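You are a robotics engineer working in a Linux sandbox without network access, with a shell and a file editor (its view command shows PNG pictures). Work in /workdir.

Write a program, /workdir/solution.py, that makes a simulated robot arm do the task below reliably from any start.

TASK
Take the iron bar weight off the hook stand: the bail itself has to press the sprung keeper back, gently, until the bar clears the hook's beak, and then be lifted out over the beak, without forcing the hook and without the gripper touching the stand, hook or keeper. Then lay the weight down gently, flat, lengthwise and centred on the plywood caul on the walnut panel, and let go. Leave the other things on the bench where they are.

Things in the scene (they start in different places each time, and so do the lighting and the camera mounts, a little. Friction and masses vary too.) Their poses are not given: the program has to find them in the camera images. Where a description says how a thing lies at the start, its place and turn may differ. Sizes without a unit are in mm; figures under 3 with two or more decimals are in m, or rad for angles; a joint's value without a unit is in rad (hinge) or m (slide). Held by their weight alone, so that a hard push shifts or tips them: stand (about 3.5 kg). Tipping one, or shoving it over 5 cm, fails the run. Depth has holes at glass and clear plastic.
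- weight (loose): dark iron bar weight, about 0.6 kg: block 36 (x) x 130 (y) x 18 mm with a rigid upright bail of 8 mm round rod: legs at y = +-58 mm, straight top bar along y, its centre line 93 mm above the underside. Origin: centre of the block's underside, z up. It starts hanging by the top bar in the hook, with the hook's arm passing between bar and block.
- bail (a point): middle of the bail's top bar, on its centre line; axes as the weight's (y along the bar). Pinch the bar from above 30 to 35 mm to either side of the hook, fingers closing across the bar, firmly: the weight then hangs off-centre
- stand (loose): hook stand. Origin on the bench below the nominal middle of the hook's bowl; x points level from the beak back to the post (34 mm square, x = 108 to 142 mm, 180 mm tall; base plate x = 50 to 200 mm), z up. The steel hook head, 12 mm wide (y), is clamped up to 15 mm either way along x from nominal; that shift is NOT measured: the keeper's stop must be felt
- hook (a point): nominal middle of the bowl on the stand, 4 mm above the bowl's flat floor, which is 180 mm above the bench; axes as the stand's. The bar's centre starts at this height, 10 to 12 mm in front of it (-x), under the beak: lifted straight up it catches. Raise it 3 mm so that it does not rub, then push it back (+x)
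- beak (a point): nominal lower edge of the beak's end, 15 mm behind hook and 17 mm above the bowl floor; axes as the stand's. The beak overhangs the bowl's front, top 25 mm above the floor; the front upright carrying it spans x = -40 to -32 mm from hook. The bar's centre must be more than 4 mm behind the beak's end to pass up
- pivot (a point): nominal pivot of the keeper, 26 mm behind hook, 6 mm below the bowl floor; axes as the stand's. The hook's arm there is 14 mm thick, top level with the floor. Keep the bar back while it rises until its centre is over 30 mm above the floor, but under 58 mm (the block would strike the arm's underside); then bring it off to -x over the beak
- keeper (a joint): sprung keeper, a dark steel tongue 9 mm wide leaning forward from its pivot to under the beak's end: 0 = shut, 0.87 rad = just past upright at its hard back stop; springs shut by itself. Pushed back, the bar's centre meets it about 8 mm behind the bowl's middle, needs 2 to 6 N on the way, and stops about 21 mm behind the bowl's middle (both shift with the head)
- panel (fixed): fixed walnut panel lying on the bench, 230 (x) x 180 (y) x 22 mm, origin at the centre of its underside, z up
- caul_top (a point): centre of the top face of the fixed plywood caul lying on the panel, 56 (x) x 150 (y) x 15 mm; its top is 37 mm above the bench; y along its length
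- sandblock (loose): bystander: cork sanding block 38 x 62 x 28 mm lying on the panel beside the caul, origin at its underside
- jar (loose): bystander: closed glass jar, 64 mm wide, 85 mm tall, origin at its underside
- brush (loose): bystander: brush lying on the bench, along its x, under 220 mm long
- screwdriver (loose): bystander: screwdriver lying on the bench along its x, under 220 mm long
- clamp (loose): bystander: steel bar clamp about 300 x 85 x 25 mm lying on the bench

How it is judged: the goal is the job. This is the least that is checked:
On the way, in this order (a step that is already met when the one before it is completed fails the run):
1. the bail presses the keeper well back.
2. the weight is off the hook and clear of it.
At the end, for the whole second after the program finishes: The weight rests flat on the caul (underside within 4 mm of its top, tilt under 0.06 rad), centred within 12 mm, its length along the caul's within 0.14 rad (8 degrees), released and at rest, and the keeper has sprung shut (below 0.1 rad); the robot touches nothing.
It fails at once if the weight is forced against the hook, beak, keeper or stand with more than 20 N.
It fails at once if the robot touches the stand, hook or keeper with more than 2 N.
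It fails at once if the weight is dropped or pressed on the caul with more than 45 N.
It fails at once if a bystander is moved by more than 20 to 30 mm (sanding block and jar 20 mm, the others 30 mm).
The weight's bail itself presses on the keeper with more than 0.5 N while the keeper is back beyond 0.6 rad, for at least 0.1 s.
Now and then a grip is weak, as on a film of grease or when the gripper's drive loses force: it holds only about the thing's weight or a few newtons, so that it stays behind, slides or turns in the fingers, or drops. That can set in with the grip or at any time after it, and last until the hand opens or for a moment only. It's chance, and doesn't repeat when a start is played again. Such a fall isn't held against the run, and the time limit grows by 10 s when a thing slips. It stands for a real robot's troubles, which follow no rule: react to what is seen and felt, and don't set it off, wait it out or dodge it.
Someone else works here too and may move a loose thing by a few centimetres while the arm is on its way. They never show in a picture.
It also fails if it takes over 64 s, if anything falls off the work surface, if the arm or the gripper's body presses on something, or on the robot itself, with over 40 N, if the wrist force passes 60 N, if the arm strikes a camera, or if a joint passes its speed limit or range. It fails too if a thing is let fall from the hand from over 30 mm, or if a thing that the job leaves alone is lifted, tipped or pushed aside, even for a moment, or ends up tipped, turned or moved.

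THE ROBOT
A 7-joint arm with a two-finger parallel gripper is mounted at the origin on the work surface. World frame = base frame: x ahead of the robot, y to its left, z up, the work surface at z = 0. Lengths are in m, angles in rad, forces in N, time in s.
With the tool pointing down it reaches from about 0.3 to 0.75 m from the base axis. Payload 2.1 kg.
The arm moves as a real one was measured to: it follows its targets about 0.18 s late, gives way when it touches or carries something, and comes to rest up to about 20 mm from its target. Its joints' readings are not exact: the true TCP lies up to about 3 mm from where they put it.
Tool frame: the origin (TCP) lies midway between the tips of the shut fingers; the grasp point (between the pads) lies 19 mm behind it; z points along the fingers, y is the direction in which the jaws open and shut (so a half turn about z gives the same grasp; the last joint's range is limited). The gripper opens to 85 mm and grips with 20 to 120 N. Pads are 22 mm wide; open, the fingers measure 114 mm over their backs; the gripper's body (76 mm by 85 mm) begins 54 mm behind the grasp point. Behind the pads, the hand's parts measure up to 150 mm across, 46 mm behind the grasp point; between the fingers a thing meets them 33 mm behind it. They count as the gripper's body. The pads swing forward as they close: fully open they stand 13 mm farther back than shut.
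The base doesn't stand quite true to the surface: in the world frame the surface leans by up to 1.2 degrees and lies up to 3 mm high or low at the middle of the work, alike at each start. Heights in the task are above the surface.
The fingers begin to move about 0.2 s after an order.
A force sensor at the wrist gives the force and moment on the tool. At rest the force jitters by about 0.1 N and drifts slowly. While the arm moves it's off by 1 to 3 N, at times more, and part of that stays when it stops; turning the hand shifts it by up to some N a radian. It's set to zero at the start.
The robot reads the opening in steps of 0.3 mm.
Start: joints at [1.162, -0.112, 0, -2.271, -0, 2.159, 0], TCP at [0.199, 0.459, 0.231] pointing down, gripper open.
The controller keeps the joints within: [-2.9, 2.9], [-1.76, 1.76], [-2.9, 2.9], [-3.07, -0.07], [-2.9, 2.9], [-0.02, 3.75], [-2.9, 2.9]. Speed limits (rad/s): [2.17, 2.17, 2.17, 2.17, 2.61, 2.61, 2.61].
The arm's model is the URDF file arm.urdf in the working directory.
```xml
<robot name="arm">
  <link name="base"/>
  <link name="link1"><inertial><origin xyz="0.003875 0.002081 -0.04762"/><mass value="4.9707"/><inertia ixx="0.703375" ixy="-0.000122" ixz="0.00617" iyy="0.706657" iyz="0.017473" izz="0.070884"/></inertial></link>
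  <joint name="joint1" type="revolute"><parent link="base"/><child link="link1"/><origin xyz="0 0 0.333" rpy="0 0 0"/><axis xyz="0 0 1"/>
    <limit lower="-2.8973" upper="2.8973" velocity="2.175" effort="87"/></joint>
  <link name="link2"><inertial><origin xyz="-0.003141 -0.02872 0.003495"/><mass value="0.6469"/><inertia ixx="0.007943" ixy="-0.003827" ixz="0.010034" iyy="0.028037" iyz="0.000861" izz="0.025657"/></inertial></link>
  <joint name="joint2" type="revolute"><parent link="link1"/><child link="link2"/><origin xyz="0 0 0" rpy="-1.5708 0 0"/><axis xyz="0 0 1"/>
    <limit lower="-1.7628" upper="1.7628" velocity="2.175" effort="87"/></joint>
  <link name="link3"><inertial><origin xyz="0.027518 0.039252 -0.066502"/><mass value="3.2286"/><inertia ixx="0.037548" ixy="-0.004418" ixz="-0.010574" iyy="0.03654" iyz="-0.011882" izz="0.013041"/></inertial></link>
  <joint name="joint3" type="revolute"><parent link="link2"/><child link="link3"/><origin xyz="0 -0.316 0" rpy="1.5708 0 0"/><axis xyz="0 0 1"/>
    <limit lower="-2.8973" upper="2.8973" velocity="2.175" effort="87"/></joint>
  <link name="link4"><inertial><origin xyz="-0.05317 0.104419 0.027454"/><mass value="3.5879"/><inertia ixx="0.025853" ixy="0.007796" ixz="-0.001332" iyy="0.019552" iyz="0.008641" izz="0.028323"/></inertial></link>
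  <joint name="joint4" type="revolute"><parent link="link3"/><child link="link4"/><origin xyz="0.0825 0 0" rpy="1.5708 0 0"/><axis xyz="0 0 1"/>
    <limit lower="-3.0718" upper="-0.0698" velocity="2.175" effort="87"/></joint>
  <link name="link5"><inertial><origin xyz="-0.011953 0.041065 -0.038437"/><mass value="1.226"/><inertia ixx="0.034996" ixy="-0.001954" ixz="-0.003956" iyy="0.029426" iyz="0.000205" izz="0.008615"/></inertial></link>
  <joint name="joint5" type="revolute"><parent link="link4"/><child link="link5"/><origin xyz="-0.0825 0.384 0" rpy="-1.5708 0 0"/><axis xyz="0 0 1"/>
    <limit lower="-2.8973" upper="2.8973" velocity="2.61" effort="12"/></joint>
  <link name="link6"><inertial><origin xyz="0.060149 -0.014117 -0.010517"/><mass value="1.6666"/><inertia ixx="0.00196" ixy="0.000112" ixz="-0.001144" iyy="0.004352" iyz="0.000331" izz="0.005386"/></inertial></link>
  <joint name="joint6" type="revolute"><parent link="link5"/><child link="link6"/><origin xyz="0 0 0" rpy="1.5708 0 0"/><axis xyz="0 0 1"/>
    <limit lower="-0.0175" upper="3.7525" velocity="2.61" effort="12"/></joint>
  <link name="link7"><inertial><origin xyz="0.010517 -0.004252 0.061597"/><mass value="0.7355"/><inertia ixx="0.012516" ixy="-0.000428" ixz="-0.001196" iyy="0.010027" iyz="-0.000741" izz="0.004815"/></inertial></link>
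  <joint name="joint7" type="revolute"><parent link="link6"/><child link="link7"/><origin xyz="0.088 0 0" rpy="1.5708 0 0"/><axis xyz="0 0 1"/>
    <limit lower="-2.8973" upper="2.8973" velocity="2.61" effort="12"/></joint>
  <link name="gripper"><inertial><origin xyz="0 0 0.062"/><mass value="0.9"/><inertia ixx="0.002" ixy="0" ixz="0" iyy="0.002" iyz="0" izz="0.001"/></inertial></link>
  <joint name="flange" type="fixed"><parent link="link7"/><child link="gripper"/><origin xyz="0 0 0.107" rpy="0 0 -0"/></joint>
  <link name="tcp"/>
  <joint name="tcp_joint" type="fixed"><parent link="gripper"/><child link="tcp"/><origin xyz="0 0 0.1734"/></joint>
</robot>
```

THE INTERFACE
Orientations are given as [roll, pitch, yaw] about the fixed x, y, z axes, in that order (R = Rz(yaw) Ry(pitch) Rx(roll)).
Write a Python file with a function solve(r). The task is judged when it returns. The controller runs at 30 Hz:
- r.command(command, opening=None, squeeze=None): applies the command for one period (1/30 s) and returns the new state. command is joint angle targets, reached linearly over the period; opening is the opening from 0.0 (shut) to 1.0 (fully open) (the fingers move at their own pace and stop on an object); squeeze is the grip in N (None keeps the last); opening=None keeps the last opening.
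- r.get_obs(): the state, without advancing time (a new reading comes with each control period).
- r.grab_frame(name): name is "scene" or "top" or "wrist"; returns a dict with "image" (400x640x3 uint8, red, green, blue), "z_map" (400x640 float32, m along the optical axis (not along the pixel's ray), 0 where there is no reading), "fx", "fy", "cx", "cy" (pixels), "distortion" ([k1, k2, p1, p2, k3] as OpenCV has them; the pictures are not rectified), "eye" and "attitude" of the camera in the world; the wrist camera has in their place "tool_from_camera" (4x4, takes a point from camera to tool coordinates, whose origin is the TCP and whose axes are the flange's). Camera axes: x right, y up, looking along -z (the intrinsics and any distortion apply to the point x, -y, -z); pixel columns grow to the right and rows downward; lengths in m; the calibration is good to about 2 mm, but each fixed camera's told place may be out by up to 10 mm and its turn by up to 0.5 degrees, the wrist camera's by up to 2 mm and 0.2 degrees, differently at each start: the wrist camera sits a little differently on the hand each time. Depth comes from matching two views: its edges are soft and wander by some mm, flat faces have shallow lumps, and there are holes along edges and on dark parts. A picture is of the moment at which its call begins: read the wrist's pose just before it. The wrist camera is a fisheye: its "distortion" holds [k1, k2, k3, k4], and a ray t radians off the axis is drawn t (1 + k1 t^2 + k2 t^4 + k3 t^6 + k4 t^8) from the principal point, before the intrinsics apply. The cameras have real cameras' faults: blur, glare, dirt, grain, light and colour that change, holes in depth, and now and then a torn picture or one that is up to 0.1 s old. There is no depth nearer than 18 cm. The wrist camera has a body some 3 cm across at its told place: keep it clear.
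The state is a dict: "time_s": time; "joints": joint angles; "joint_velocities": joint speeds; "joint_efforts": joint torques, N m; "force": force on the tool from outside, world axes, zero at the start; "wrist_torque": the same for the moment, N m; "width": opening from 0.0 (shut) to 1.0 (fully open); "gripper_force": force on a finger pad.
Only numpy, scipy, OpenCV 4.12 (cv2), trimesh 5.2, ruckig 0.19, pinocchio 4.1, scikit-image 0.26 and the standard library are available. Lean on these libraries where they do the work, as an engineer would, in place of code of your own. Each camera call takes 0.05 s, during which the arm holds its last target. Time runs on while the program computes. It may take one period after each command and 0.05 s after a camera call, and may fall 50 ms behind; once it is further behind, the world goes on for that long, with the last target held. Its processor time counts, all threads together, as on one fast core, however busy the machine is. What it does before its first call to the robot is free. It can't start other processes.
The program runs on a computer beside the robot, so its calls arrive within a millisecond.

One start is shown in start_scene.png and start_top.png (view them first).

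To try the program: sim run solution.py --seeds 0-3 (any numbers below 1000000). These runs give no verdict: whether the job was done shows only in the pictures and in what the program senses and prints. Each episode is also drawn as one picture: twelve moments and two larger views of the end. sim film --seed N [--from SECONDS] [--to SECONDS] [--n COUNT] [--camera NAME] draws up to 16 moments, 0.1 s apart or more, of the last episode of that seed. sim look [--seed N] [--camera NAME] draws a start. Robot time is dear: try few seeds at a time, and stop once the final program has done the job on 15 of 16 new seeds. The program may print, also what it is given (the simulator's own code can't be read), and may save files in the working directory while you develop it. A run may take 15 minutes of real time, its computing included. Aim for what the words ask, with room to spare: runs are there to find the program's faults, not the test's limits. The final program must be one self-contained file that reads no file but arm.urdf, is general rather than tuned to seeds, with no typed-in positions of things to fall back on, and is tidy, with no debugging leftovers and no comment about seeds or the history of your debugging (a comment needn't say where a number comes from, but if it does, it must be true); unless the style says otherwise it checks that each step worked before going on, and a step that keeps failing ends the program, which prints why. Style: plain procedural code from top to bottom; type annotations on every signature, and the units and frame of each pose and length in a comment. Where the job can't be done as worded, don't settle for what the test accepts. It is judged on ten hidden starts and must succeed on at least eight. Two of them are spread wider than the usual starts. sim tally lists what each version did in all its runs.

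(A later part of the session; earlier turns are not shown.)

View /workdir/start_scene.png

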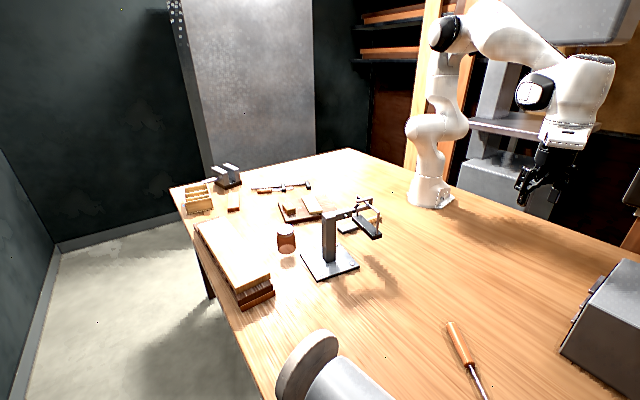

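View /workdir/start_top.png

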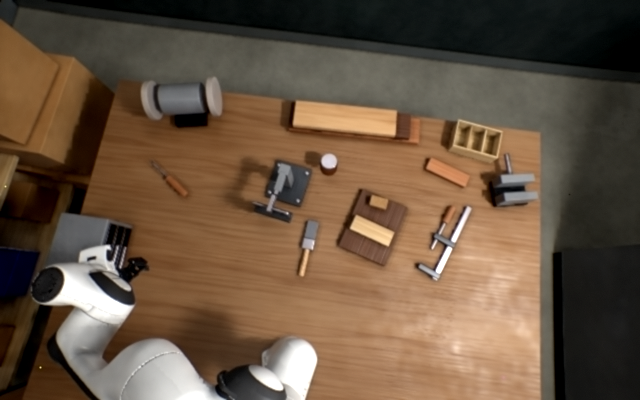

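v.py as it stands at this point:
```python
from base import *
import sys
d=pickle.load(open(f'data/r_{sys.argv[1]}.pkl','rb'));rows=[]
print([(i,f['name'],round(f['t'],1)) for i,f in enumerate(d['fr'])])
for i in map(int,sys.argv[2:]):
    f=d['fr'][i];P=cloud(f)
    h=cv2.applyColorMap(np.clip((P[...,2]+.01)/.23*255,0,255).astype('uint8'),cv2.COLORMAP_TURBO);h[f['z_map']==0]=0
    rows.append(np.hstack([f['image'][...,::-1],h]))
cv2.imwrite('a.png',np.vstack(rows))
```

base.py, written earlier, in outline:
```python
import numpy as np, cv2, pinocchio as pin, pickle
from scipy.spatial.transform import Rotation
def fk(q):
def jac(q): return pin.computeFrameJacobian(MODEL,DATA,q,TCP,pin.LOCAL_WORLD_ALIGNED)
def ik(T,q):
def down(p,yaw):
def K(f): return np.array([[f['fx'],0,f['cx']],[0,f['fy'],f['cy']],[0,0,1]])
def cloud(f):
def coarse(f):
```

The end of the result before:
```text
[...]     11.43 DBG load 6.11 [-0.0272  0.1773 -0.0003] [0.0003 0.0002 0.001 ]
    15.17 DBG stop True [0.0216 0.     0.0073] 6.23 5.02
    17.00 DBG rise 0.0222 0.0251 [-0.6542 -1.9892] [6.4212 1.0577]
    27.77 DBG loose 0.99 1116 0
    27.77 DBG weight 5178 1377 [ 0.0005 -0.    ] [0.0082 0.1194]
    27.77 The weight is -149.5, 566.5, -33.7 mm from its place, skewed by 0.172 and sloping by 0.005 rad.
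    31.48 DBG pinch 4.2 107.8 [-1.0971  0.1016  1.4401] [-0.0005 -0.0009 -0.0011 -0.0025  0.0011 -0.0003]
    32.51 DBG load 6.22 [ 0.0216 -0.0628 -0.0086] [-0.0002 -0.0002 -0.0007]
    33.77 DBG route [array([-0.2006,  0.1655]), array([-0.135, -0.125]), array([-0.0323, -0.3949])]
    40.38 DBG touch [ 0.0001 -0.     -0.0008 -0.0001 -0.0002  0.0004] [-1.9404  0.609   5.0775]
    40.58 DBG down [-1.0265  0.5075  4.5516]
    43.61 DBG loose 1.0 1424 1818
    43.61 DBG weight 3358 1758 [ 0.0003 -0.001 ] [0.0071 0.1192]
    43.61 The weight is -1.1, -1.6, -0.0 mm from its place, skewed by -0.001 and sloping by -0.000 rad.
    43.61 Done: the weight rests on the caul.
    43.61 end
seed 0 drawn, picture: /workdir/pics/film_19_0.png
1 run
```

```bash
cd /workdir; run(){ (cat p1.py p2.py inj.py harness.py; echo "_EV=[$2]") > dev.py; sim run dev.py --seeds $1 | grep -vE 'DBG (weight|caul|chan|surv)'; }
run 10 "('DBG stop',0.55,.25,.094)"; run 11 "('DBG rise',0.3,.25,.094)"; run 12 "('DBG route',1.0,.3,.0905)"; run 13 "('DBG load',1.0,9,.0915)"
```

```text
seed 10: ran (47.35 s, 0.3 s of it while the program computed)
  peaks (forces smoothed over 0.04 s; joint_speed as a share of its limit): {'wrist_N': 10.09, 'joint_speed': 0.65}
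  printed:
    0.00 tag 69254
    5.32 DBG hook [0.5604 0.2585 0.1783] -0.4542 0.97 [0.0535 0.0119] [0.0666 0.0317] 0.0004949860931911684
    6.53 DBG hook [0.5603 0.2587 0.1784] -0.454 0.98 [0.0532 0.0116] [0.0668 0.032 ] 0.0005504861877612253
    6.53 DBG bar [-0.0244 -0.001   0.0038] [0.0054 0.0053 0.0201]
    9.85 DBG pinch 4.2 107.6 [-0.1815  0.2646  1.3109] [ 0.     -0.0002 -0.0005 -0.0002  0.0002  0.0004]
    11.02 DBG load 5.53 [-0.0751  0.1263  0.0085] [-0.     -0.0002  0.0003]
    14.45 DBG stop True [0.0197 0.     0.0074] 6.35 4.98
    16.28 DBG rise 0.0201 0.0211 [-0.9617 -4.0186] [6.3691 1.3947]
    16.92 The bar slipped or caught on its way over the beak.
    20.32 DBG hook [0.559  0.259  0.1782] -0.4543 0.97 [0.0534 0.0113] [0.0663 0.032 ] 0.0005410865992813202
    21.97 DBG hook [0.5592 0.2585 0.1779] -0.4535 0.97 [0.0532 0.0114] [0.0665 0.0319] 0.00048600841695379334
    22.45 DBG hook [0.5593 0.2586 0.1779] -0.4548 0.99 [0.0535 0.0117] [0.0665 0.0321] 0.0005108021882893888
    22.45 DBG bar [ 0.0275 -0.0048  0.0036] [0.1811 0.0057 0.3681]
    25.83 DBG hook [0.5548 0.2596 0.178 ] -0.4479 0.96 [0.0543 0.0116] [0.066  0.0319] 0.0006007410902859256
    27.32 DBG hook [0.5547 0.2594 0.1779] -0.4492 0.99 [0.0537 0.0115] [0.0658 0.0319] 0.0005188764040710795
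    27.80 DBG hook [0.5546 0.2594 0.1779] -0.4496 0.97 [0.0539 0.0115] [0.0662 0.0322] 0.0005699990137537744
    27.80 DBG bar [ 0.028  -0.0028  0.0039] [0.0011 0.0107 0.4102]
    31.52 DBG pinch 4.2 107.7 [-0.0584  0.0019  0.6481] [-0.0003 -0.     -0.0004 -0.0005  0.0007 -0.0002]
    32.58 DBG load 5.7 [ 0.0259  0.1453 -0.0138] [0.0002 0.0002 0.0004]
    34.42 DBG rise 0.0257 0.0261 [-0.4795 -0.6577] [0.5173 0.608 ]
    36.38 DBG route [array([-0.1338, -0.0028]), array([-0.135, -0.125]), array([ 0.1032, -0.4533])]
    42.62 DBG touch [ 0.0002 -0.0005  0.0007 -0.0007 -0.0006 -0.0007] [0.5656 0.1375 3.3432]
    42.82 DBG down [0.1956 0.3309 4.2003]
    45.85 DBG loose 1.0 1536 1818
    45.85 The weight is -0.7, -3.5, -0.5 mm from its place, skewed by 0.002 and sloping by 0.003 rad.
    45.85 Done: the weight rests on the caul.
    45.85 end
seed 10 drawn, picture: /workdir/pics/film_20_10.png
1 run
seed 11: ran (27.44 s, 0.71 s of it while the program computed)
  peaks (forces smoothed over 0.04 s; joint_speed as a share of its limit): {'wrist_N': 8.73, 'joint_speed': 0.58}
  printed:
    0.00 tag 45861
    7.30 DBG hook [0.4291 0.3372 0.1781] -0.0782 0.96 [0.0533 0.012 ] [0.0701 0.0318] 0.0007297250625613916
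    8.32 DBG hook [0.4291 0.3372 0.1781] -0.0782 0.99 [0.0534 0.0117] [0.07   0.0315] 0.000734548555715916
    8.32 DBG bar [-0.0154  0.0004  0.004 ] [-0.0013  0.0078 -0.0077]
    11.27 DBG pinch 4.2 107.7 [-0.5479  0.2055  1.7705] [-0.0001 -0.0002 -0.0007 -0.0006  0.0002  0.0002]
    12.40 DBG load 5.34 [0.0171 0.2496 0.0086] [ 0.     -0.      0.0006]
    15.70 DBG stop True [0.0217 0.     0.0075] 6.52 5.22
    17.53 DBG rise 0.0221 0.0241 [-0.4447 -1.9792] [6.8376 1.4919]
    18.23 The bar slipped or caught on its way over the beak.
    20.77 DBG hook [0.4285 0.3367 0.1779] -0.0777 0.97 [0.0533 0.0115] [0.0701 0.032 ] 0.0007276041203521275
    22.45 DBG hook [0.4294 0.3365 0.1778] -0.0806 0.99 [0.0534 0.012 ] [0.0701 0.0318] 0.0007524189053828476
    22.93 DBG hook [0.4293 0.3365 0.1778] -0.0792 0.99 [0.0532 0.0118] [0.07   0.0318] 0.0007106264056343686
    23.42 DBG hook [0.4293 0.3363 0.1778] -0.0803 0.99 [0.0537 0.0118] [0.0701 0.0313] 0.0007317555430692462
    23.90 DBG hook [0.4293 0.3364 0.1778] -0.0807 0.99 [0.0535 0.0119] [0.0698 0.0317] 0.0007660450549756989
    25.95 DBG loose 0.75 226 1
    25.95 The weight is -188.7, 631.9, 4.5 mm from its place, skewed by 0.034 and sloping by 0.372 rad.
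    25.95 Stopped: the weight lies too near the stand to be gripped.
    25.95 end
seed 11 drawn, picture: /workdir/pics/film_21_11.png
1 run
seed 12: ran (29.88 s, 0.25 s of it while the program computed)
  peaks (forces smoothed over 0.04 s; joint_speed as a share of its limit): {'wrist_N': 8.74, 'joint_speed': 0.54}
  printed:
    0.00 tag 74749
    5.97 DBG hook [ 0.5403 -0.2708  0.1784] 0.1686 0.97 [0.054  0.0118] [0.0689 0.0317] 0.0005765735038705388
    7.07 DBG hook [ 0.5401 -0.2709  0.1783] 0.1658 0.99 [0.0542 0.0118] [0.0686 0.0324] 0.0005370124294990628
    7.07 DBG bar [-0.0222  0.0002  0.0038] [-0.0024 -0.0083 -0.0159]
    10.55 DBG pinch 4.2 107.7 [ 0.4568 -0.3708  1.3979] [-0.0001  0.0001 -0.0004  0.0003  0.0004 -0.0004]
    11.58 DBG load 5.08 [ 0.0021  0.206  -0.0093] [-0.0001  0.      0.    ]
    15.52 DBG stop True [0.0231 0.     0.0075] 6.46 5.19
    17.35 DBG rise 0.0234 0.0257 [-0.6547 -1.7323] [6.4843 1.421 ]
    19.28 DBG route [array([-0.135 ,  0.0003]), array([-0.135,  0.125]), array([-0.0249,  0.4878])]
    23.78 DBG touch [ 0.0002  0.0002  0.0434  0.0023 -0.0053 -0.0021] [-0.608  -1.1502  4.5586]
    23.78 The weight has slid or turned in the fingers.
    23.98 DBG roll -0.023 [-0.8504 -0.421   3.6418] [ 0.0018 -0.0333  0.118 ]
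    24.02 DBG roll -0.032 [-0.7705 -0.3232  3.4202] [ 0.0018 -0.0333  0.118 ]
    24.05 DBG roll -0.031 [-0.5323 -0.3349  3.3935] [ 0.0018 -0.0333  0.118 ]
    24.08 DBG roll -0.021 [-0.4922 -0.4185  2.9916] [ 0.0018 -0.0333  0.118 ]
    24.12 DBG roll -0.037 [-0.4949 -0.2663  2.5574] [ 0.0017 -0.0332  0.1181]
    24.15 DBG roll -0.095 [-0.4517  0.0144  1.9624] [ 0.0015 -0.033   0.1181]
    24.18 DBG roll -0.1 [-0.1255  0.0846  1.4575] [ 0.0012 -0.033   0.118 ]
    24.22 DBG roll -0.1 [-0.0401  0.3351  1.2895] [ 0.0011 -0.033   0.1178]
    24.25 DBG roll -0.1 [-0.1075  0.3656  1.2854] [ 0.001  -0.0332  0.1175]
    24.28 DBG roll -0.1 [-0.2788  0.0288  1.3205] [ 0.0011 -0.0337  0.1173]
    24.32 DBG roll -0.079 [-0.6087 -0.0339  1.6134] [ 0.0013 -0.0345  0.117 ]
    24.35 DBG roll -0.089 [-0.4675  0.0669  1.791 ] [ 0.0013 -0.0355  0.1167]
    24.38 DBG roll -0.08 [-0.4601  0.1256  1.3369] [ 0.0014 -0.0367  0.1163]
    24.42 DBG roll -0.1 [-0.2388  0.2533  1.1418] [ 0.0015 -0.038   0.1159]
    24.45 DBG roll -0.1 [0.0348 0.6318 1.1137] [ 0.0016 -0.0393  0.1156]
    24.48 DBG roll -0.1 [0.2267 0.6535 0.983 ] [ 0.0017 -0.0406  0.1153]
    24.52 DBG roll -0.1 [0.3153 0.4198 0.9708] [ 0.0017 -0.0419  0.115 ]
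    24.55 DBG roll -0.1 [0.1858 0.6688 0.9324] [ 0.0017 -0.0431  0.1148]
    24.58 DBG roll -0.1 [0.5738 0.3723 1.0121] [ 0.0015 -0.0442  0.1146]
    24.62 DBG roll -0.1 [0.3974 0.1024 1.1926] [ 0.0013 -0.0452  0.1144]
    24.65 DBG roll -0.1 [0.6101 0.0054 1.2559] [ 0.001  -0.046   0.1141]
    24.68 DBG roll -0.1 [ 0.5159 -0.2869  1.0497] [ 0.0007 -0.0467  0.1139]
    24.72 DBG roll -0.1 [ 0.329  -0.3833  1.1311] [ 0.0004 -0.0474  0.1136]
    24.75 DBG roll -0.1 [0.2112 0.0938 1.289 ] [ 0.0001 -0.0479  0.1133]
    24.78 DBG roll -0.1 [0.1004 0.6024 0.9528] [-0.0001 -0.0484  0.113 ]
    24.82 DBG roll -0.1 [-0.1311  0.6507  0.7965] [-0.0003 -0.0489  0.1126]
    24.85 DBG roll -0.1 [-0.5012  0.8505  0.5584] [-0.0005 -0.0494  0.1123]
    24.88 DBG roll -0.1 [-0.352   0.9089  0.651 ] [-0.0005 -0.0499  0.1119]
    24.92 DBG roll -0.1 [-0.3281  0.8524  0.4487] [-0.0005 -0.0506  0.1115]
    24.95 DBG roll -0.1 [-0.1651  0.804   0.2267] [-0.0005 -0.0513  0.1111]
    24.98 DBG roll -0.1 [-0.1179  0.7314  0.0524] [-0.0004 -0.0521  0.1107]
    25.02 DBG roll -0.1 [-0.0404  0.5498  0.1536] [-0.0003 -0.0529  0.1103]
    25.05 DBG roll -0.1 [-0.2074  0.3589  0.4184] [-0.0002 -0.0537  0.1099]
    25.08 DBG roll -0.1 [-0.5913  0.0709  0.6252] [-0.0001 -0.0545  0.1095]
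    25.12 DBG roll -0.1 [-0.517   0.0994  0.9113] [ 0.0001 -0.0553  0.109 ]
    25.15 DBG roll -0.1 [-0.4002  0.1142  0.9791] [ 0.0002 -0.0561  0.1086]
    25.18 DBG roll -0.1 [-0.3157  0.3236  0.7096] [ 0.0004 -0.0568  0.1082]
    25.22 DBG roll -0.1 [-0.4333  0.3433  0.6949] [ 0.0005 -0.0575  0.1078]
    25.25 DBG roll -0.1 [-0.4759  0.4643  0.9016] [ 0.0006 -0.0582  0.1074]
    25.28 DBG roll -0.1 [-0.2229  0.2193  1.1104] [ 0.0007 -0.0589  0.1069]
    25.32 DBG roll -0.1 [-0.0113 -0.2213  1.5284] [ 0.0008 -0.0595  0.1065]
    25.35 DBG roll -0.1 [ 0.176  -0.6403  1.4539] [ 0.0008 -0.0602  0.1061]
    25.38 DBG roll -0.1 [ 0.2206 -0.4138  1.4773] [ 0.0008 -0.0609  0.1057]
    25.42 DBG roll -0.1 [ 0.0664 -0.3926  1.3723] [ 0.0008 -0.0615  0.1052]
    25.45 DBG roll -0.1 [-0.1792 -0.691   1.5812] [ 0.0008 -0.0622  0.1048]
    25.48 DBG roll -0.1 [-0.43   -0.6658  1.9459] [ 0.0008 -0.0629  0.1044]
    25.52 DBG roll -0.1 [-0.6655 -0.5185  1.9273] [ 0.0007 -0.0636  0.1039]
    25.55 DBG roll -0.1 [-0.4018 -0.0906  1.964 ] [ 0.0007 -0.0643  0.1035]
    25.58 DBG roll -0.1 [0.2454 0.2145 1.6376] [ 0.0006 -0.065   0.1031]
    25.62 DBG roll -0.1 [0.3152 0.3665 1.1908] [ 0.0005 -0.0657  0.1027]
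    25.65 DBG roll -0.1 [0.3095 0.6634 1.0056] [ 0.0004 -0.0665  0.1024]
    25.68 DBG roll -0.1 [0.1445 0.6435 1.0232] [ 0.0004 -0.0674  0.102 ]
    25.72 DBG roll -0.1 [0.2359 0.663  0.3665] [ 0.0004 -0.0683  0.1016]
    25.75 DBG roll -0.1 [ 0.1448  0.273  -0.2024] [ 0.0003 -0.0691  0.1012]
    25.78 DBG roll -0.1 [ 0.1064  0.3315 -0.1857] [ 0.0003 -0.07    0.1008]
    25.82 DBG roll -0.1 [-0.1798  0.2974 -0.1271] [ 0.0003 -0.0709  0.1003]
    25.85 DBG roll -0.1 [-0.2891  0.2767  0.1865] [ 0.0002 -0.0717  0.0999]
    25.88 DBG roll -0.1 [-0.3172  0.2946  0.0659] [ 0.0002 -0.0725  0.0994]
    25.92 DBG roll -0.1 [-0.2579  0.5893  0.1371] [ 0.0002 -0.0732  0.0988]
    25.95 DBG roll -0.1 [-0.2831  0.4341  0.1783] [ 0.0003 -0.0738  0.0983]
    25.98 DBG roll -0.1 [-0.3862  0.1846  0.3582] [ 0.0004 -0.0744  0.0977]
    26.02 DBG roll -0.1 [-0.3728  0.2046  0.5477] [ 0.0007 -0.0749  0.0971]
    26.05 DBG roll -0.1 [-0.4651  0.3541  0.7258] [ 0.0009 -0.0753  0.0965]
    26.08 DBG roll -0.1 [-0.1412  0.233   0.9591] [ 0.001  -0.0759  0.0958]
    26.12 DBG roll -0.1 [ 0.4162 -0.1571  1.1145] [ 0.001  -0.0764  0.0951]
    26.15 DBG roll -0.1 [ 0.6707 -0.3244  1.7279] [ 0.001  -0.077   0.0945]
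    26.18 DBG roll -0.1 [ 0.5579 -0.1072  2.1705] [ 0.0011 -0.0776  0.0939]
    26.22 DBG roll -0.1 [ 0.3982 -0.206   2.1684] [ 0.0011 -0.0782  0.0934]
    26.25 DBG roll -0.1 [0.0904 0.0326 2.2855] [ 0.0011 -0.0789  0.0929]
    26.28 DBG roll -0.1 [-0.0132  0.0952  2.3225] [ 0.001  -0.0795  0.0923]
    26.32 DBG roll -0.1 [-0.0355  0.2918  2.2045] [ 0.001  -0.0802  0.0917]
    26.35 DBG roll -0.1 [-0.4323  0.1801  2.0858] [ 0.001  -0.0808  0.0912]
    26.38 DBG roll -0.1 [-0.4993  0.1733  1.7764] [ 0.001  -0.0814  0.0906]
    26.42 DBG roll -0.1 [-0.4446  0.0231  1.5237] [ 0.001  -0.0821  0.09  ]
    26.45 DBG roll -0.1 [-0.1839  0.059   1.4355] [ 0.0009 -0.0827  0.0894]
    26.48 DBG roll -0.1 [ 0.0931 -0.1565  1.6318] [ 0.0009 -0.0832  0.0889]
    26.52 DBG roll -0.1 [ 0.3572 -0.0698  1.6015] [ 0.0009 -0.0838  0.0883]
    26.55 DBG roll -0.1 [ 0.3517 -0.3586  1.7182] [ 0.0008 -0.0843  0.0878]
    26.58 DBG roll -0.1 [ 0.4476 -0.3065  1.9286] [ 0.0007 -0.0849  0.0872]
    26.62 DBG roll -0.1 [ 0.4812 -0.1413  2.1461] [ 0.0006 -0.0854  0.0866]
    26.65 DBG roll -0.1 [ 0.4908 -0.1735  2.3531] [ 0.0005 -0.0859  0.086 ]
    26.68 DBG roll -0.1 [ 0.3954 -0.036   2.252 ] [ 0.0003 -0.0864  0.0854]
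    26.72 DBG roll -0.1 [0.5584 0.174  2.5038] [ 0.0001 -0.0869  0.0849]
    26.92 DBG down [ 0.135  -2.0851  4.5148]
    28.58 Stopped: the path leaves the arm's reach.
    28.58 end
seed 12 drawn, picture: /workdir/pics/film_22_12.png
1 run
seed 13: ran (50.28 s, 0.28 s of it while the program computed)
  peaks (forces smoothed over 0.04 s; joint_speed as a share of its limit): {'wrist_N': 9.06, 'joint_speed': 0.37}
  printed:
    0.00 tag 40564
    4.88 DBG hook [ 0.4887 -0.2603  0.1781] -0.2165 0.96 [0.0533 0.0119] [0.066  0.0319] 0.0005092047046182842
    5.96 DBG hook [ 0.4887 -0.2602  0.178 ] -0.2175 0.99 [0.0536 0.0121] [0.0658 0.0319] 0.0004924995565958693
    5.96 DBG bar [-0.0265  0.0018  0.0038] [-0.0113 -0.0024  0.0028]
    8.94 DBG pinch 4.2 107.7 [-0.0214  0.7021  1.6272] [-0.0006  0.0001 -0.0009  0.0005  0.0017  0.0009]
    10.44 DBG load 6.36 [0.0254 0.196  0.0095] [ 0.0003 -0.0003  0.0007]
    12.18 DBG press [0.0006 0.     0.0087] [-0.7317 -0.239  -2.0013]
    12.18 The bar slipped or jammed on its way to the keeper's stop.
    16.01 DBG hook [ 0.4888 -0.2604  0.178 ] -0.2188 0.98 [0.0534 0.0119] [0.0659 0.0321] 0.00048775566594097715
    17.56 DBG hook [ 0.4887 -0.2603  0.178 ] -0.2165 0.99 [0.053  0.0117] [0.0659 0.0314] 0.0006067528857181852
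    18.04 DBG hook [ 0.4888 -0.2603  0.178 ] -0.217 1.0 [0.0534 0.0117] [0.0657 0.0319] 0.00046591669915158594
    18.04 DBG bar [-0.0265  0.0013  0.0038] [-0.007   0.0089  0.0111]
    21.02 DBG pinch 4.2 107.7 [-0.1486  0.4593  1.4615] [-0.0005  0.0002 -0.0009  0.0007  0.0016  0.0006]
    21.96 DBG load 3.04 [-0.0037  0.0472 -0.0172] [-0.0002  0.0004 -0.0005]
    21.96 The weight stayed behind.
    25.09 DBG hook [ 0.4889 -0.2604  0.178 ] -0.2193 0.99 [0.0531 0.0119] [0.0655 0.032 ] 0.00046187889388431757
    26.61 DBG hook [ 0.4888 -0.2602  0.178 ] -0.2168 1.0 [0.0532 0.0121] [0.0657 0.0323] 0.0005011126254348992
    26.61 DBG bar [-0.0275  0.0014  0.0038] [-0.0091  0.0043  0.0134]
    30.19 DBG pinch 4.2 107.7 [0.038  0.9413 1.1175] [-0.0006 -0.0001 -0.0005  0.0002  0.0017  0.0004]
    31.49 DBG load 6.68 [-0.0044  0.1992 -0.02  ] [-0.     -0.0002  0.0004]
    35.59 DBG stop True [0.0227 0.     0.0073] 6.59 5.32
    37.42 DBG rise 0.0231 0.0253 [-0.4298 -2.2223] [7.1116 1.0653]
    39.36 DBG route [array([-0.135 ,  0.0011]), array([-0.135,  0.125]), array([-0.0073,  0.4493])]
    45.59 DBG touch [ 0.0014  0.0005  0.0006  0.0014 -0.004   0.0003] [0.4112 0.6033 3.1741]
    45.79 DBG down [0.7746 0.4432 5.435 ]
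    48.83 DBG loose 1.0 1556 1531
    48.83 The weight is 1.9, 0.7, 0.2 mm from its place, skewed by -0.003 and sloping by 0.001 rad.
    48.83 Done: the weight rests on the caul.
    48.83 end
seed 13 drawn, picture: /workdir/pics/film_23_13.png
1 run
```

```bash
cd /workdir; python3 v.py 69254 6 7 10; cp a.png x1.png; python3 v.py 45861 8; python3 -c "
import cv2,numpy as np
cv2.imwrite('a.png',np.vstack([cv2.imread('x1.png'),cv2.imread('a.png')]))"; sim film --seed 12 --from 23 --to 29 --n 8;  sim film --seed 10 --from 14.8 --to 26 --n 16
python3 -c "
from base import *
for t,a,b in((69254,14.8,18.2),(69254,22.4,25),(40564,20.7,22.5)):
 d=pickle.load(open(f'data/r_{t}.pkl','rb'));print()
 for q,o in d['log'][::3]:
    if a<o['time_s']<b: print(round(o['time_s'],2),fk(o['joints'])[:3,3],o['force'].round(1),o['wrist_torque'].round(2),round(o['width']*85,1),round(o['gripper_force'],1))"
```

View /workdir/a.png

```text
[(0, 'top', 0), (1, 'wrist', 3.2), (2, 'wrist', 5.3), (3, 'wrist', 6.5), (4, 'wrist', 7.5), (5, 'wrist', 9.1), (6, 'wrist', 20.3), (7, 'wrist', 22.0), (8, 'wrist', 22.4), (9, 'wrist', 25.8), (10, 'wrist', 27.3), (11, 'wrist', 27.8), (12, 'wrist', 29.2), (13, 'wrist', 30.8), (14, 'wrist', 45.9)]
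[(0, 'top', 0), (1, 'wrist', 4.2), (2, 'wrist', 7.3), (3, 'wrist', 8.3), (4, 'wrist', 9.4), (5, 'wrist', 10.6), (6, 'wrist', 20.8), (7, 'wrist', 22.4), (8, 'wrist', 22.9), (9, 'wrist', 23.4), (10, 'wrist', 23.9), (11, 'wrist', 25.9)]
picture: /workdir/pics/part_0_12.png
picture: /workdir/pics/part_1_10.png

14.88 [0.5925 0.281  0.1698] [-3.8  1.9 -6.4] [ 0.65  1.05 -0.17] 4.2 107.7
14.98 [0.5929 0.2813 0.1727] [-3.7  1.9 -6.6] [ 0.63  0.94 -0.15] 4.2 107.7
15.08 [0.5932 0.2814 0.1768] [-2.7  0.8 -5.4] [ 0.5   0.71 -0.09] 4.2 107.6
15.18 [0.5935 0.2816 0.181 ] [-2.1  1.5 -5. ] [ 0.44  0.56 -0.1 ] 4.2 107.6
15.28 [0.5936 0.2815 0.1846] [-2.2  0.9 -3.7] [ 0.15  0.59 -0.06] 7.9 3.9
15.38 [0.594  0.2803 0.1885] [-0.8 -0.7 -5.3] [-0.32  0.24  0.06] 7.9 4.2
15.48 [0.5945 0.2783 0.191 ] [ 0.5 -0.5 -3.9] [-0.05 -0.12  0.09] 5.2 54.1
15.58 [0.594  0.2781 0.1913] [ 0.6 -0.4 -5.3] [ 0.05 -0.03 -0.01] 2.7 108.1
15.68 [0.5926 0.2784 0.1908] [ 0.4 -0.9 -4.4] [-0.2  -0.17  0.04] 2.7 108.3
15.78 [0.5925 0.2785 0.191 ] [ 0.8 -1.  -5.4] [-0.14 -0.14  0.04] 2.7 108.3
15.88 [0.5924 0.279  0.1919] [ 0.7 -0.7 -5.7] [ 0.01 -0.06 -0.01] 2.7 108.4
15.98 [0.5918 0.2802 0.1936] [-0.1 -0.3 -5.4] [ 0.08 -0.01 -0.  ] 2.7 108.5
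16.08 [0.5915 0.2811 0.1963] [ 0.4 -0.7 -5.4] [ 0.08 -0.01 -0.01] 2.7 108.4
16.18 [0.5915 0.2812 0.1999] [ 0.2 -0.7 -5.1] [ 0.06 -0.03 -0.01] 2.7 108.4
16.28 [0.5912 0.2811 0.2035] [ 0.5 -0.2 -5.4] [ 0.08 -0.01  0.01] 2.7 108.4
16.38 [0.5907 0.2808 0.2065] [-0.7 -0.4 -5.3] [-0.04  0.15  0.  ] 2.7 108.4
16.48 [0.5909 0.2809 0.2076] [ 0.2  0.2 -5.5] [ 0.12 -0.09  0.01] 2.7 108.4
16.58 [0.5903 0.2805 0.2072] [-0.1 -0.1 -6. ] [0.05 0.09 0.02] 2.7 108.4
16.68 [0.5902 0.2805 0.2071] [ 0.2 -0.2 -5.4] [ 0.05 -0.07 -0.01] 2.7 108.4
16.78 [0.5891 0.2812 0.2068] [ 0.6  0.4 -5.5] [ 0.   -0.14 -0.02] 2.7 108.3
16.88 [0.5879 0.282  0.2067] [ 4.3 -2.4 -5.9] [-0.58 -1.23  0.13] 2.7 108.3
16.98 [0.587  0.2826 0.2069] [ 7.9 -4.6 -6.4] [-1.13 -2.15  0.22] 2.7 108.7
17.08 [0.587  0.2819 0.2074] [ 1.4  0.2 -5.4] [ 0.08 -0.33  0.03] 2.7 108.3
17.18 [0.5863 0.2797 0.2074] [ 0.  -0.2 -4.8] [ 0.02 -0.01 -0.  ] 2.7 108.4
17.28 [0.5863 0.2786 0.207 ] [-0.1  0.  -4.8] [ 0.04 -0.1   0.01] 2.7 108.4
17.38 [0.5862 0.2791 0.2062] [ 0.1 -0.5 -5.2] [ 0.03 -0.02 -0.01] 2.7 108.4
17.48 [0.587  0.2807 0.2065] [ 0.5 -0.4 -5.3] [ 0.06 -0.02 -0.01] 2.7 108.3
17.58 [0.5878 0.2829 0.207 ] [ 0.6 -0.1 -6. ] [ 0.1  -0.06  0.  ] 2.7 108.4
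17.68 [0.588  0.2841 0.2073] [ 1.  -0.7 -5.5] [-0.12 -0.4   0.04] 2.7 108.4
17.78 [0.5878 0.2843 0.2073] [ 2.9 -0.8 -5.6] [-0.15 -0.78  0.07] 2.7 108.4
17.88 [0.5872 0.2846 0.2074] [ 5.3 -2.3 -6. ] [-0.56 -1.51  0.15] 2.7 108.4
17.98 [0.5874 0.2844 0.2078] [ 3.3 -1.4 -5.7] [-0.13 -0.74  0.08] 2.7 108.4
18.08 [0.5873 0.2841 0.2068] [ 2.4 -1.2 -3.8] [-0.23 -0.63  0.08] 6.4 26.7
18.18 [0.5864 0.2841 0.2044] [-0.2 -0.2 -0.7] [ 0.01  0.09 -0.01] 20.9 0.0

22.53 [0.5963 0.2769 0.2563] [ 0.  -0.1  0.2] [-0.01  0.04  0.01] 34.0 0.0
22.63 [0.5963 0.2769 0.2563] [-0.2 -0.5 -0.4] [-0.02  0.04 -0.  ] 34.0 0.0
22.73 [0.5964 0.2769 0.2568] [ 0.3  0.1 -0.2] [-0.01  0.04  0.01] 34.0 0.0
22.83 [0.5965 0.2769 0.2577] [-0.1  0.2  0.1] [0.01 0.03 0.01] 34.0 0.0
22.93 [0.5964 0.2764 0.2581] [-0.2 -0.  -0.4] [0.   0.04 0.  ] 34.0 0.0
23.03 [0.5954 0.2752 0.2577] [-0.  -0.1  1.1] [0.02 0.04 0.01] 34.0 0.0
23.13 [0.5937 0.2737 0.2568] [ 0.  -0.1  0.9] [-0.02  0.04 -0.01] 34.0 0.0
23.23 [0.5917 0.2723 0.2562] [-0.5 -0.5  0.5] [-0.01  0.04  0.01] 34.0 0.0
23.33 [0.5902 0.2712 0.2563] [ 0.4 -1.7  0.7] [ 0.01  0.07 -0.  ] 34.0 0.0
23.43 [0.5886 0.27   0.2567] [-0.3  0.1  0.1] [0.   0.07 0.02] 34.0 0.0
23.53 [0.5867 0.2682 0.257 ] [-0.4  0.9  0.6] [0.01 0.09 0.01] 34.0 0.0
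23.63 [0.5845 0.266  0.257 ] [-0.  -0.7  1.2] [0.02 0.1  0.01] 34.0 0.0
23.73 [0.5822 0.2638 0.2566] [0.7 1.1 0.4] [0.02 0.09 0.  ] 34.0 0.0
23.83 [0.58   0.2616 0.2562] [-0.4  0.7 -1.7] [0.02 0.09 0.01] 34.0 0.0
23.93 [0.5776 0.2596 0.2559] [ 0.6  1.2 -0.8] [0.03 0.1  0.02] 34.0 0.0
24.03 [0.5752 0.2574 0.2559] [ 1.6 -0.1 -0.1] [0.06 0.12 0.01] 34.0 0.0
24.13 [0.5726 0.2551 0.2561] [0.6 0.9 0.1] [0.08 0.1  0.01] 34.0 0.0
24.23 [0.5699 0.2528 0.2563] [-0.4  1.3  0.2] [ 0.07  0.13 -0.01] 34.0 0.0
24.33 [0.5673 0.2505 0.2563] [ 1.6 -0.9  0.9] [ 0.08  0.11 -0.  ] 34.0 0.0
24.43 [0.5646 0.2482 0.2561] [-0.5  0.   0.3] [ 0.09  0.13 -0.  ] 34.0 0.0
24.53 [0.5621 0.246  0.2559] [ 1.  -0.6  0.6] [0.11 0.12 0.  ] 34.0 0.0
24.63 [0.5596 0.2439 0.2556] [2.1 0.9 0.1] [ 0.11  0.11 -0.02] 34.0 0.0
24.73 [0.5573 0.2417 0.2556] [ 2.5 -1.  -0.6] [ 0.09  0.1  -0.01] 34.0 0.0
24.83 [0.5551 0.2397 0.2556] [ 1.2 -1.3  0.2] [ 0.13  0.11 -0.02] 34.0 0.0
24.93 [0.553  0.2378 0.2558] [ 1.3 -0.   0.2] [ 0.13  0.1  -0.01] 34.0 0.0

20.76 [ 0.4701 -0.2225  0.1631] [ 0.4 -0.   1.2] [ 0.09 -0.22  0.05] 6.1 43.0
20.86 [ 0.4703 -0.2225  0.1631] [-0.1  0.7  1.7] [0.16 0.1  0.  ] 4.2 107.7
20.96 [ 0.4703 -0.2225  0.1631] [0.1 0.6 1.4] [ 0.11  0.09 -0.  ] 4.2 107.7
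21.06 [ 0.4703 -0.2225  0.1631] [0.2 0.6 1.5] [0.11 0.09 0.04] 4.2 107.7
21.16 [ 0.4703 -0.2225  0.1631] [0.3 0.5 1.2] [0.11 0.08 0.  ] 4.2 107.7
21.26 [ 0.4703 -0.2226  0.1633] [ 0.4  0.6 -0.3] [ 0.11  0.13 -0.  ] 4.2 107.7
21.36 [ 0.4704 -0.2226  0.1636] [-0.3  0.2 -1.7] [ 0.11  0.14 -0.01] 4.2 107.7
21.46 [ 0.4704 -0.2227  0.1641] [ 0.   0.1 -2.6] [0.01 0.08 0.01] 4.2 107.6
21.56 [ 0.4703 -0.2228  0.1654] [-0.  -0.3 -2.4] [-0.05  0.04  0.02] 3.9 107.6
21.66 [ 0.4703 -0.2229  0.1663] [ 0.7 -0.7 -3.5] [-0.1  -0.07  0.  ] 3.9 107.6
21.76 [ 0.47   -0.2228  0.1662] [ 0.4 -0.5 -2.9] [-0.03 -0.08  0.02] 3.9 107.6
21.86 [ 0.47   -0.2228  0.1662] [ 0.6 -0.3 -3.4] [-0.05 -0.09  0.03] 3.9 107.6
21.96 [ 0.47   -0.2227  0.1662] [ 0.7 -0.4 -2.8] [-0.05 -0.09  0.04] 3.9 107.6
22.06 [ 0.47   -0.2228  0.1662] [ 0.6 -0.6 -3.2] [-0.03 -0.1   0.04] 3.9 107.6
22.16 [ 0.47   -0.2227  0.1662] [ 0.6 -0.3 -3.2] [-0.04 -0.09  0.02] 3.9 107.6
22.26 [ 0.4699 -0.2227  0.1661] [ 1.  -0.3 -2.5] [-0.07 -0.14  0.03] 3.9 107.6
22.36 [ 0.4699 -0.2227  0.166 ] [ 1.3 -0.4 -1.9] [-0.13 -0.17  0.02] 3.9 107.7
22.46 [ 0.4699 -0.2227  0.1659] [ 1.1 -0.6 -1.1] [-0.17 -0.18  0.03] 3.9 107.7
```

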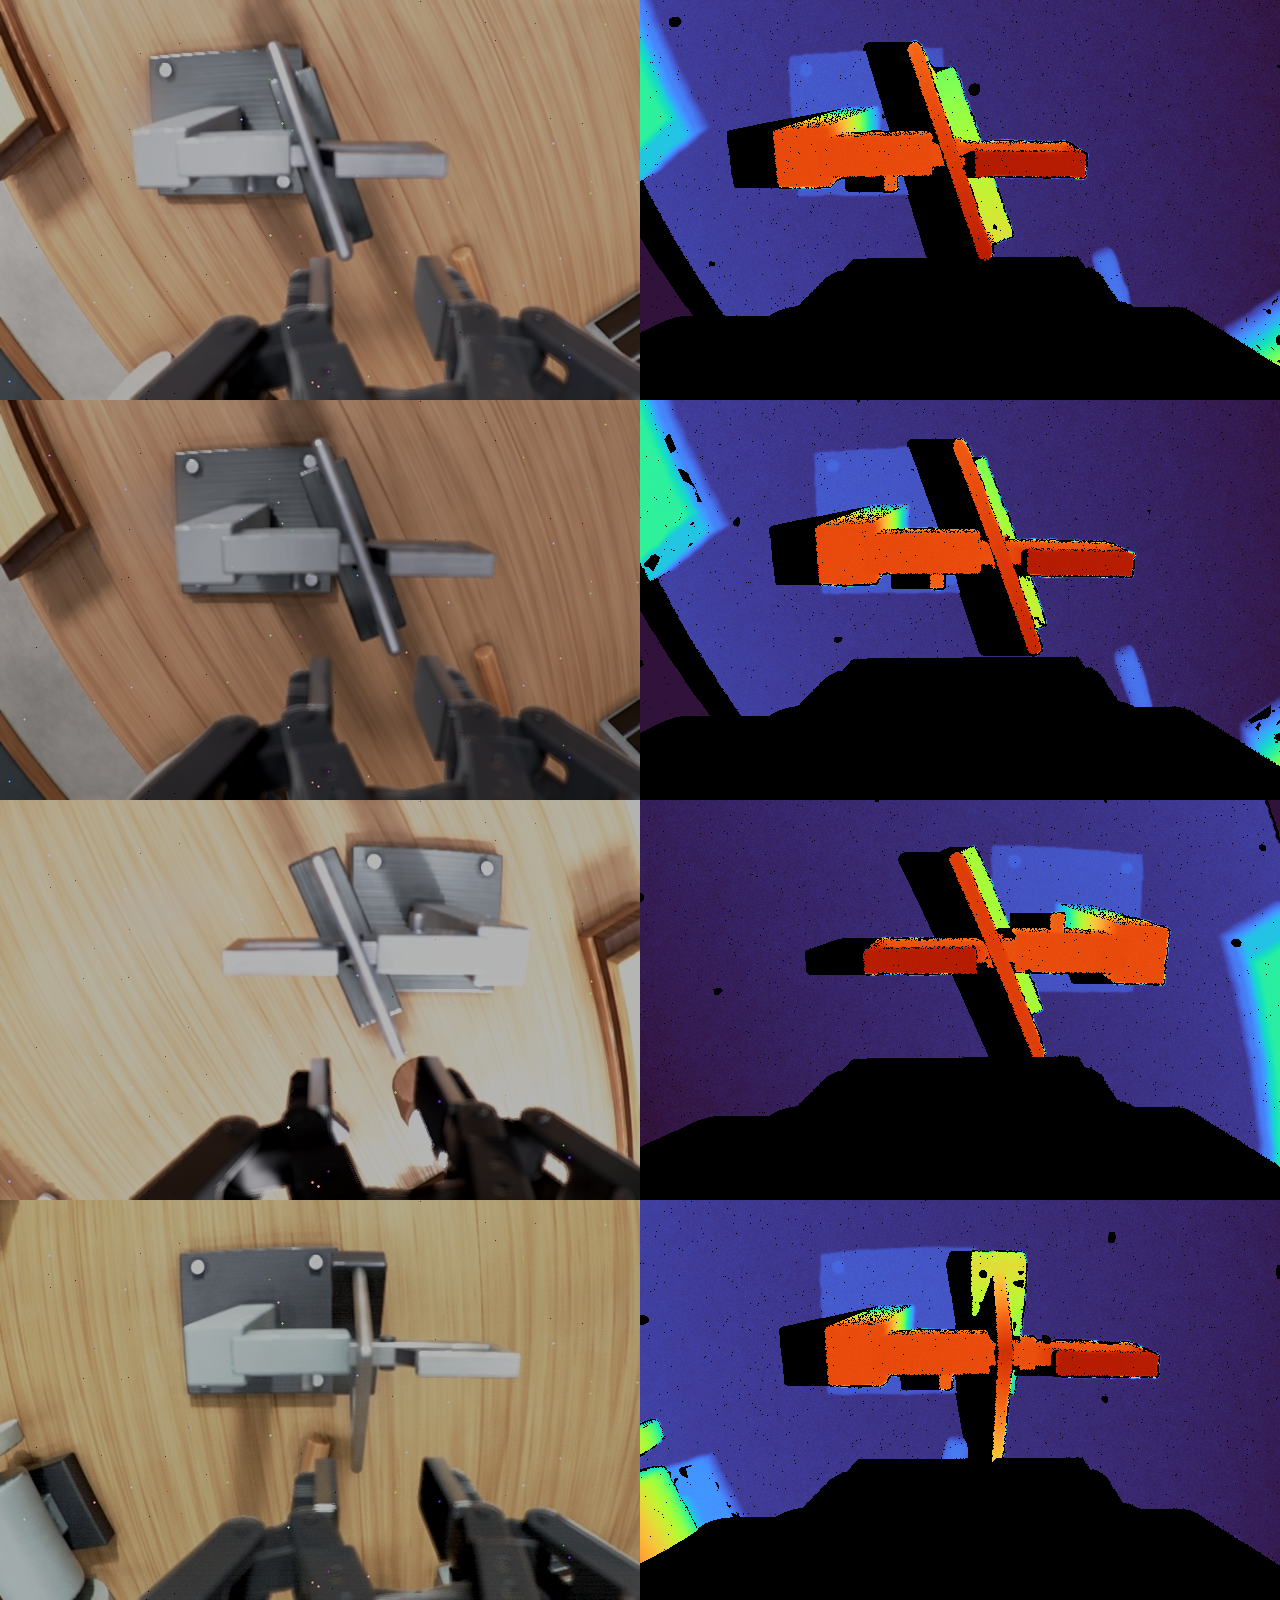

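View /workdir/pics/film_22_12.png

```bash
cd /workdir; python3 -c "
from base import *
d=pickle.load(open(f'data/r_74749.pkl','rb'))
for q,o in d['log'][-170::8]: print(round(o['time_s'],2),fk(o['joints'])[:3,3],fk(o['joints'])[:3,2],o['joints'].round(2),o['force'].round(1),round(o['width']*85,1))"
```

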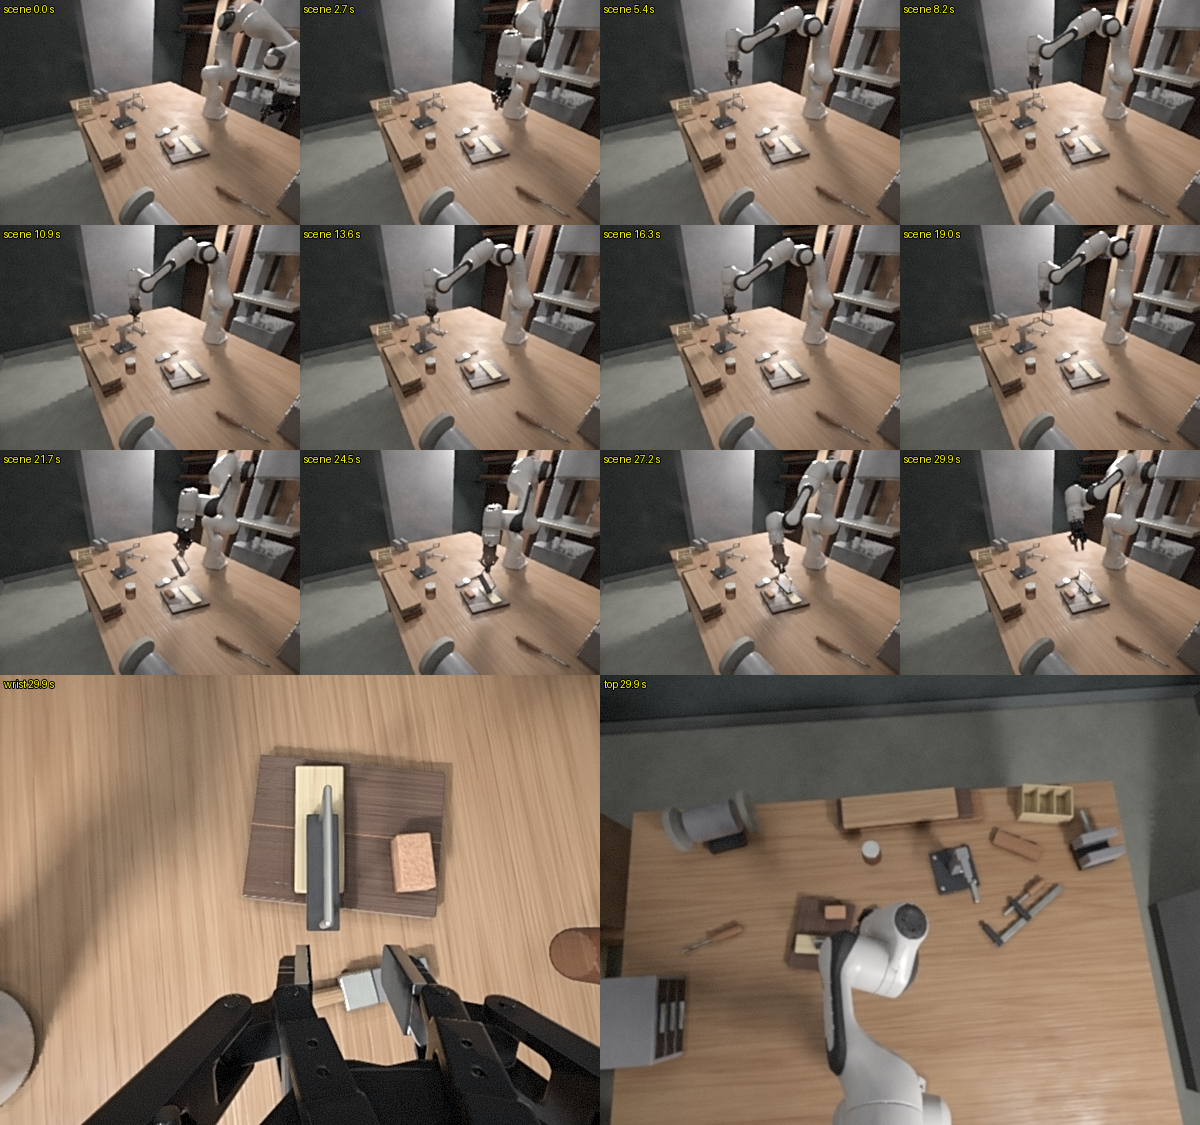

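```text
22.95 [0.4301 0.1724 0.2023] [ 0.0081  0.0029 -1.    ] [ 0.38 -0.19 -0.   -2.44 -0.    2.26  2.07] [ 1.2  0.9 -4.3] 3.6
23.22 [0.4298 0.1723 0.1732] [ 0.0038  0.0012 -1.    ] [ 0.38 -0.14 -0.   -2.47 -0.    2.33  2.07] [-0.8  0.7 -4.4] 3.6
23.48 [0.4307 0.1726 0.1592] [ 0.003   0.0009 -1.    ] [ 0.38 -0.11 -0.   -2.48 -0.    2.37  2.07] [ 0.4  0.2 -5.5] 3.6
23.75 [0.431  0.1727 0.1545] [ 0.0101  0.0037 -0.9999] [ 0.38 -0.1  -0.   -2.49 -0.    2.39  2.07] [ 0.2  0.  -4.2] 3.6
24.02 [0.4325 0.1722 0.154 ] [ 0.0147  0.0055 -0.9999] [ 0.38 -0.1  -0.   -2.49 -0.    2.4   2.07] [-0.5 -0.1 -1.6] 3.6
24.28 [0.4318 0.1719 0.1533] [ 0.0124  0.0302 -0.9995] [ 0.37 -0.11 -0.   -2.5   0.04  2.41  2.04] [-0.2 -0.1 -3.4] 3.6
24.55 [0.4312 0.1625 0.1508] [ 0.0206  0.085  -0.9962] [ 0.33 -0.13 -0.   -2.54  0.12  2.45  1.94] [ 0.3  1.1 -3.9] 3.6
24.82 [0.4286 0.157  0.1486] [ 0.0263  0.1353 -0.9905] [ 0.31 -0.14 -0.   -2.57  0.2   2.48  1.84] [-0.1  0.9 -4.1] 3.6
25.08 [0.4282 0.1514 0.1455] [ 0.0315  0.1888 -0.9815] [ 0.28 -0.15 -0.   -2.59  0.29  2.5   1.74] [-0.7 -0.  -3.9] 3.6
25.35 [0.4285 0.1456 0.1421] [ 0.0384  0.2405 -0.9699] [ 0.25 -0.15 -0.   -2.61  0.39  2.52  1.62] [ 0.6 -0.9 -3.4] 3.6
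25.62 [0.4275 0.1402 0.1387] [ 0.0444  0.2917 -0.9555] [ 0.22 -0.15 -0.   -2.62  0.5   2.53  1.51] [ 0.6  0.7 -4. ] 3.6
25.88 [0.4265 0.1335 0.1354] [ 0.0534  0.3402 -0.9388] [ 0.19 -0.15 -0.   -2.64  0.6   2.53  1.39] [-0.1  0.5 -4.8] 3.6
26.15 [0.4268 0.1289 0.1305] [ 0.0605  0.3882 -0.9196] [ 0.16 -0.14 -0.   -2.64  0.7   2.52  1.28] [ 1.2 -0.3 -2.4] 3.6
26.42 [0.4262 0.1239 0.126 ] [ 0.064   0.4378 -0.8968] [ 0.13 -0.12 -0.   -2.64  0.79  2.5   1.17] [-0.2  0.  -3.5] 3.6
26.68 [0.4251 0.1197 0.1214] [ 0.0686  0.4838 -0.8725] [ 0.09 -0.1  -0.   -2.64  0.87  2.47  1.06] [ 0.5  0.3 -2.6] 3.6
26.95 [0.425  0.1174 0.1184] [ 0.0704  0.4946 -0.8663] [ 0.08 -0.09 -0.   -2.64  0.89  2.46  1.03] [ 0.  -1.9  0.8] 3.6
27.22 [0.4253 0.1234 0.121 ] [ 0.0696  0.4867 -0.8708] [ 0.1  -0.1   0.   -2.64  0.88  2.47  1.05] [-0.2  0.8  0.8] 17.0
27.48 [0.4257 0.1179 0.1209] [ 0.0718  0.4896 -0.869 ] [ 0.08 -0.1  -0.   -2.64  0.88  2.47  1.05] [0.3 0.2 0.3] 34.0
27.75 [0.4251 0.1178 0.1234] [ 0.0688  0.4882 -0.87  ] [ 0.08 -0.11  0.   -2.64  0.87  2.46  1.05] [-0.2  1.1 -0.4] 34.0
28.02 [0.4231 0.0987 0.1556] [ 0.0567  0.4893 -0.8703] [ 0.01 -0.19  0.   -2.63  0.76  2.35  1.12] [ 0.3  0.8 -0.5] 34.0
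28.28 [0.4177 0.0691 0.2105] [ 0.0755  0.4924 -0.8671] [-0.09 -0.33  0.   -2.61  0.66  2.2   1.17] [ 0.8 -1.4  2. ] 34.0
28.55 [0.4134 0.0557 0.239 ] [ 0.0759  0.4894 -0.8688] [-0.14 -0.38  0.   -2.59  0.62  2.12  1.2 ] [-0.8 -1.1  1.3] 34.0
```

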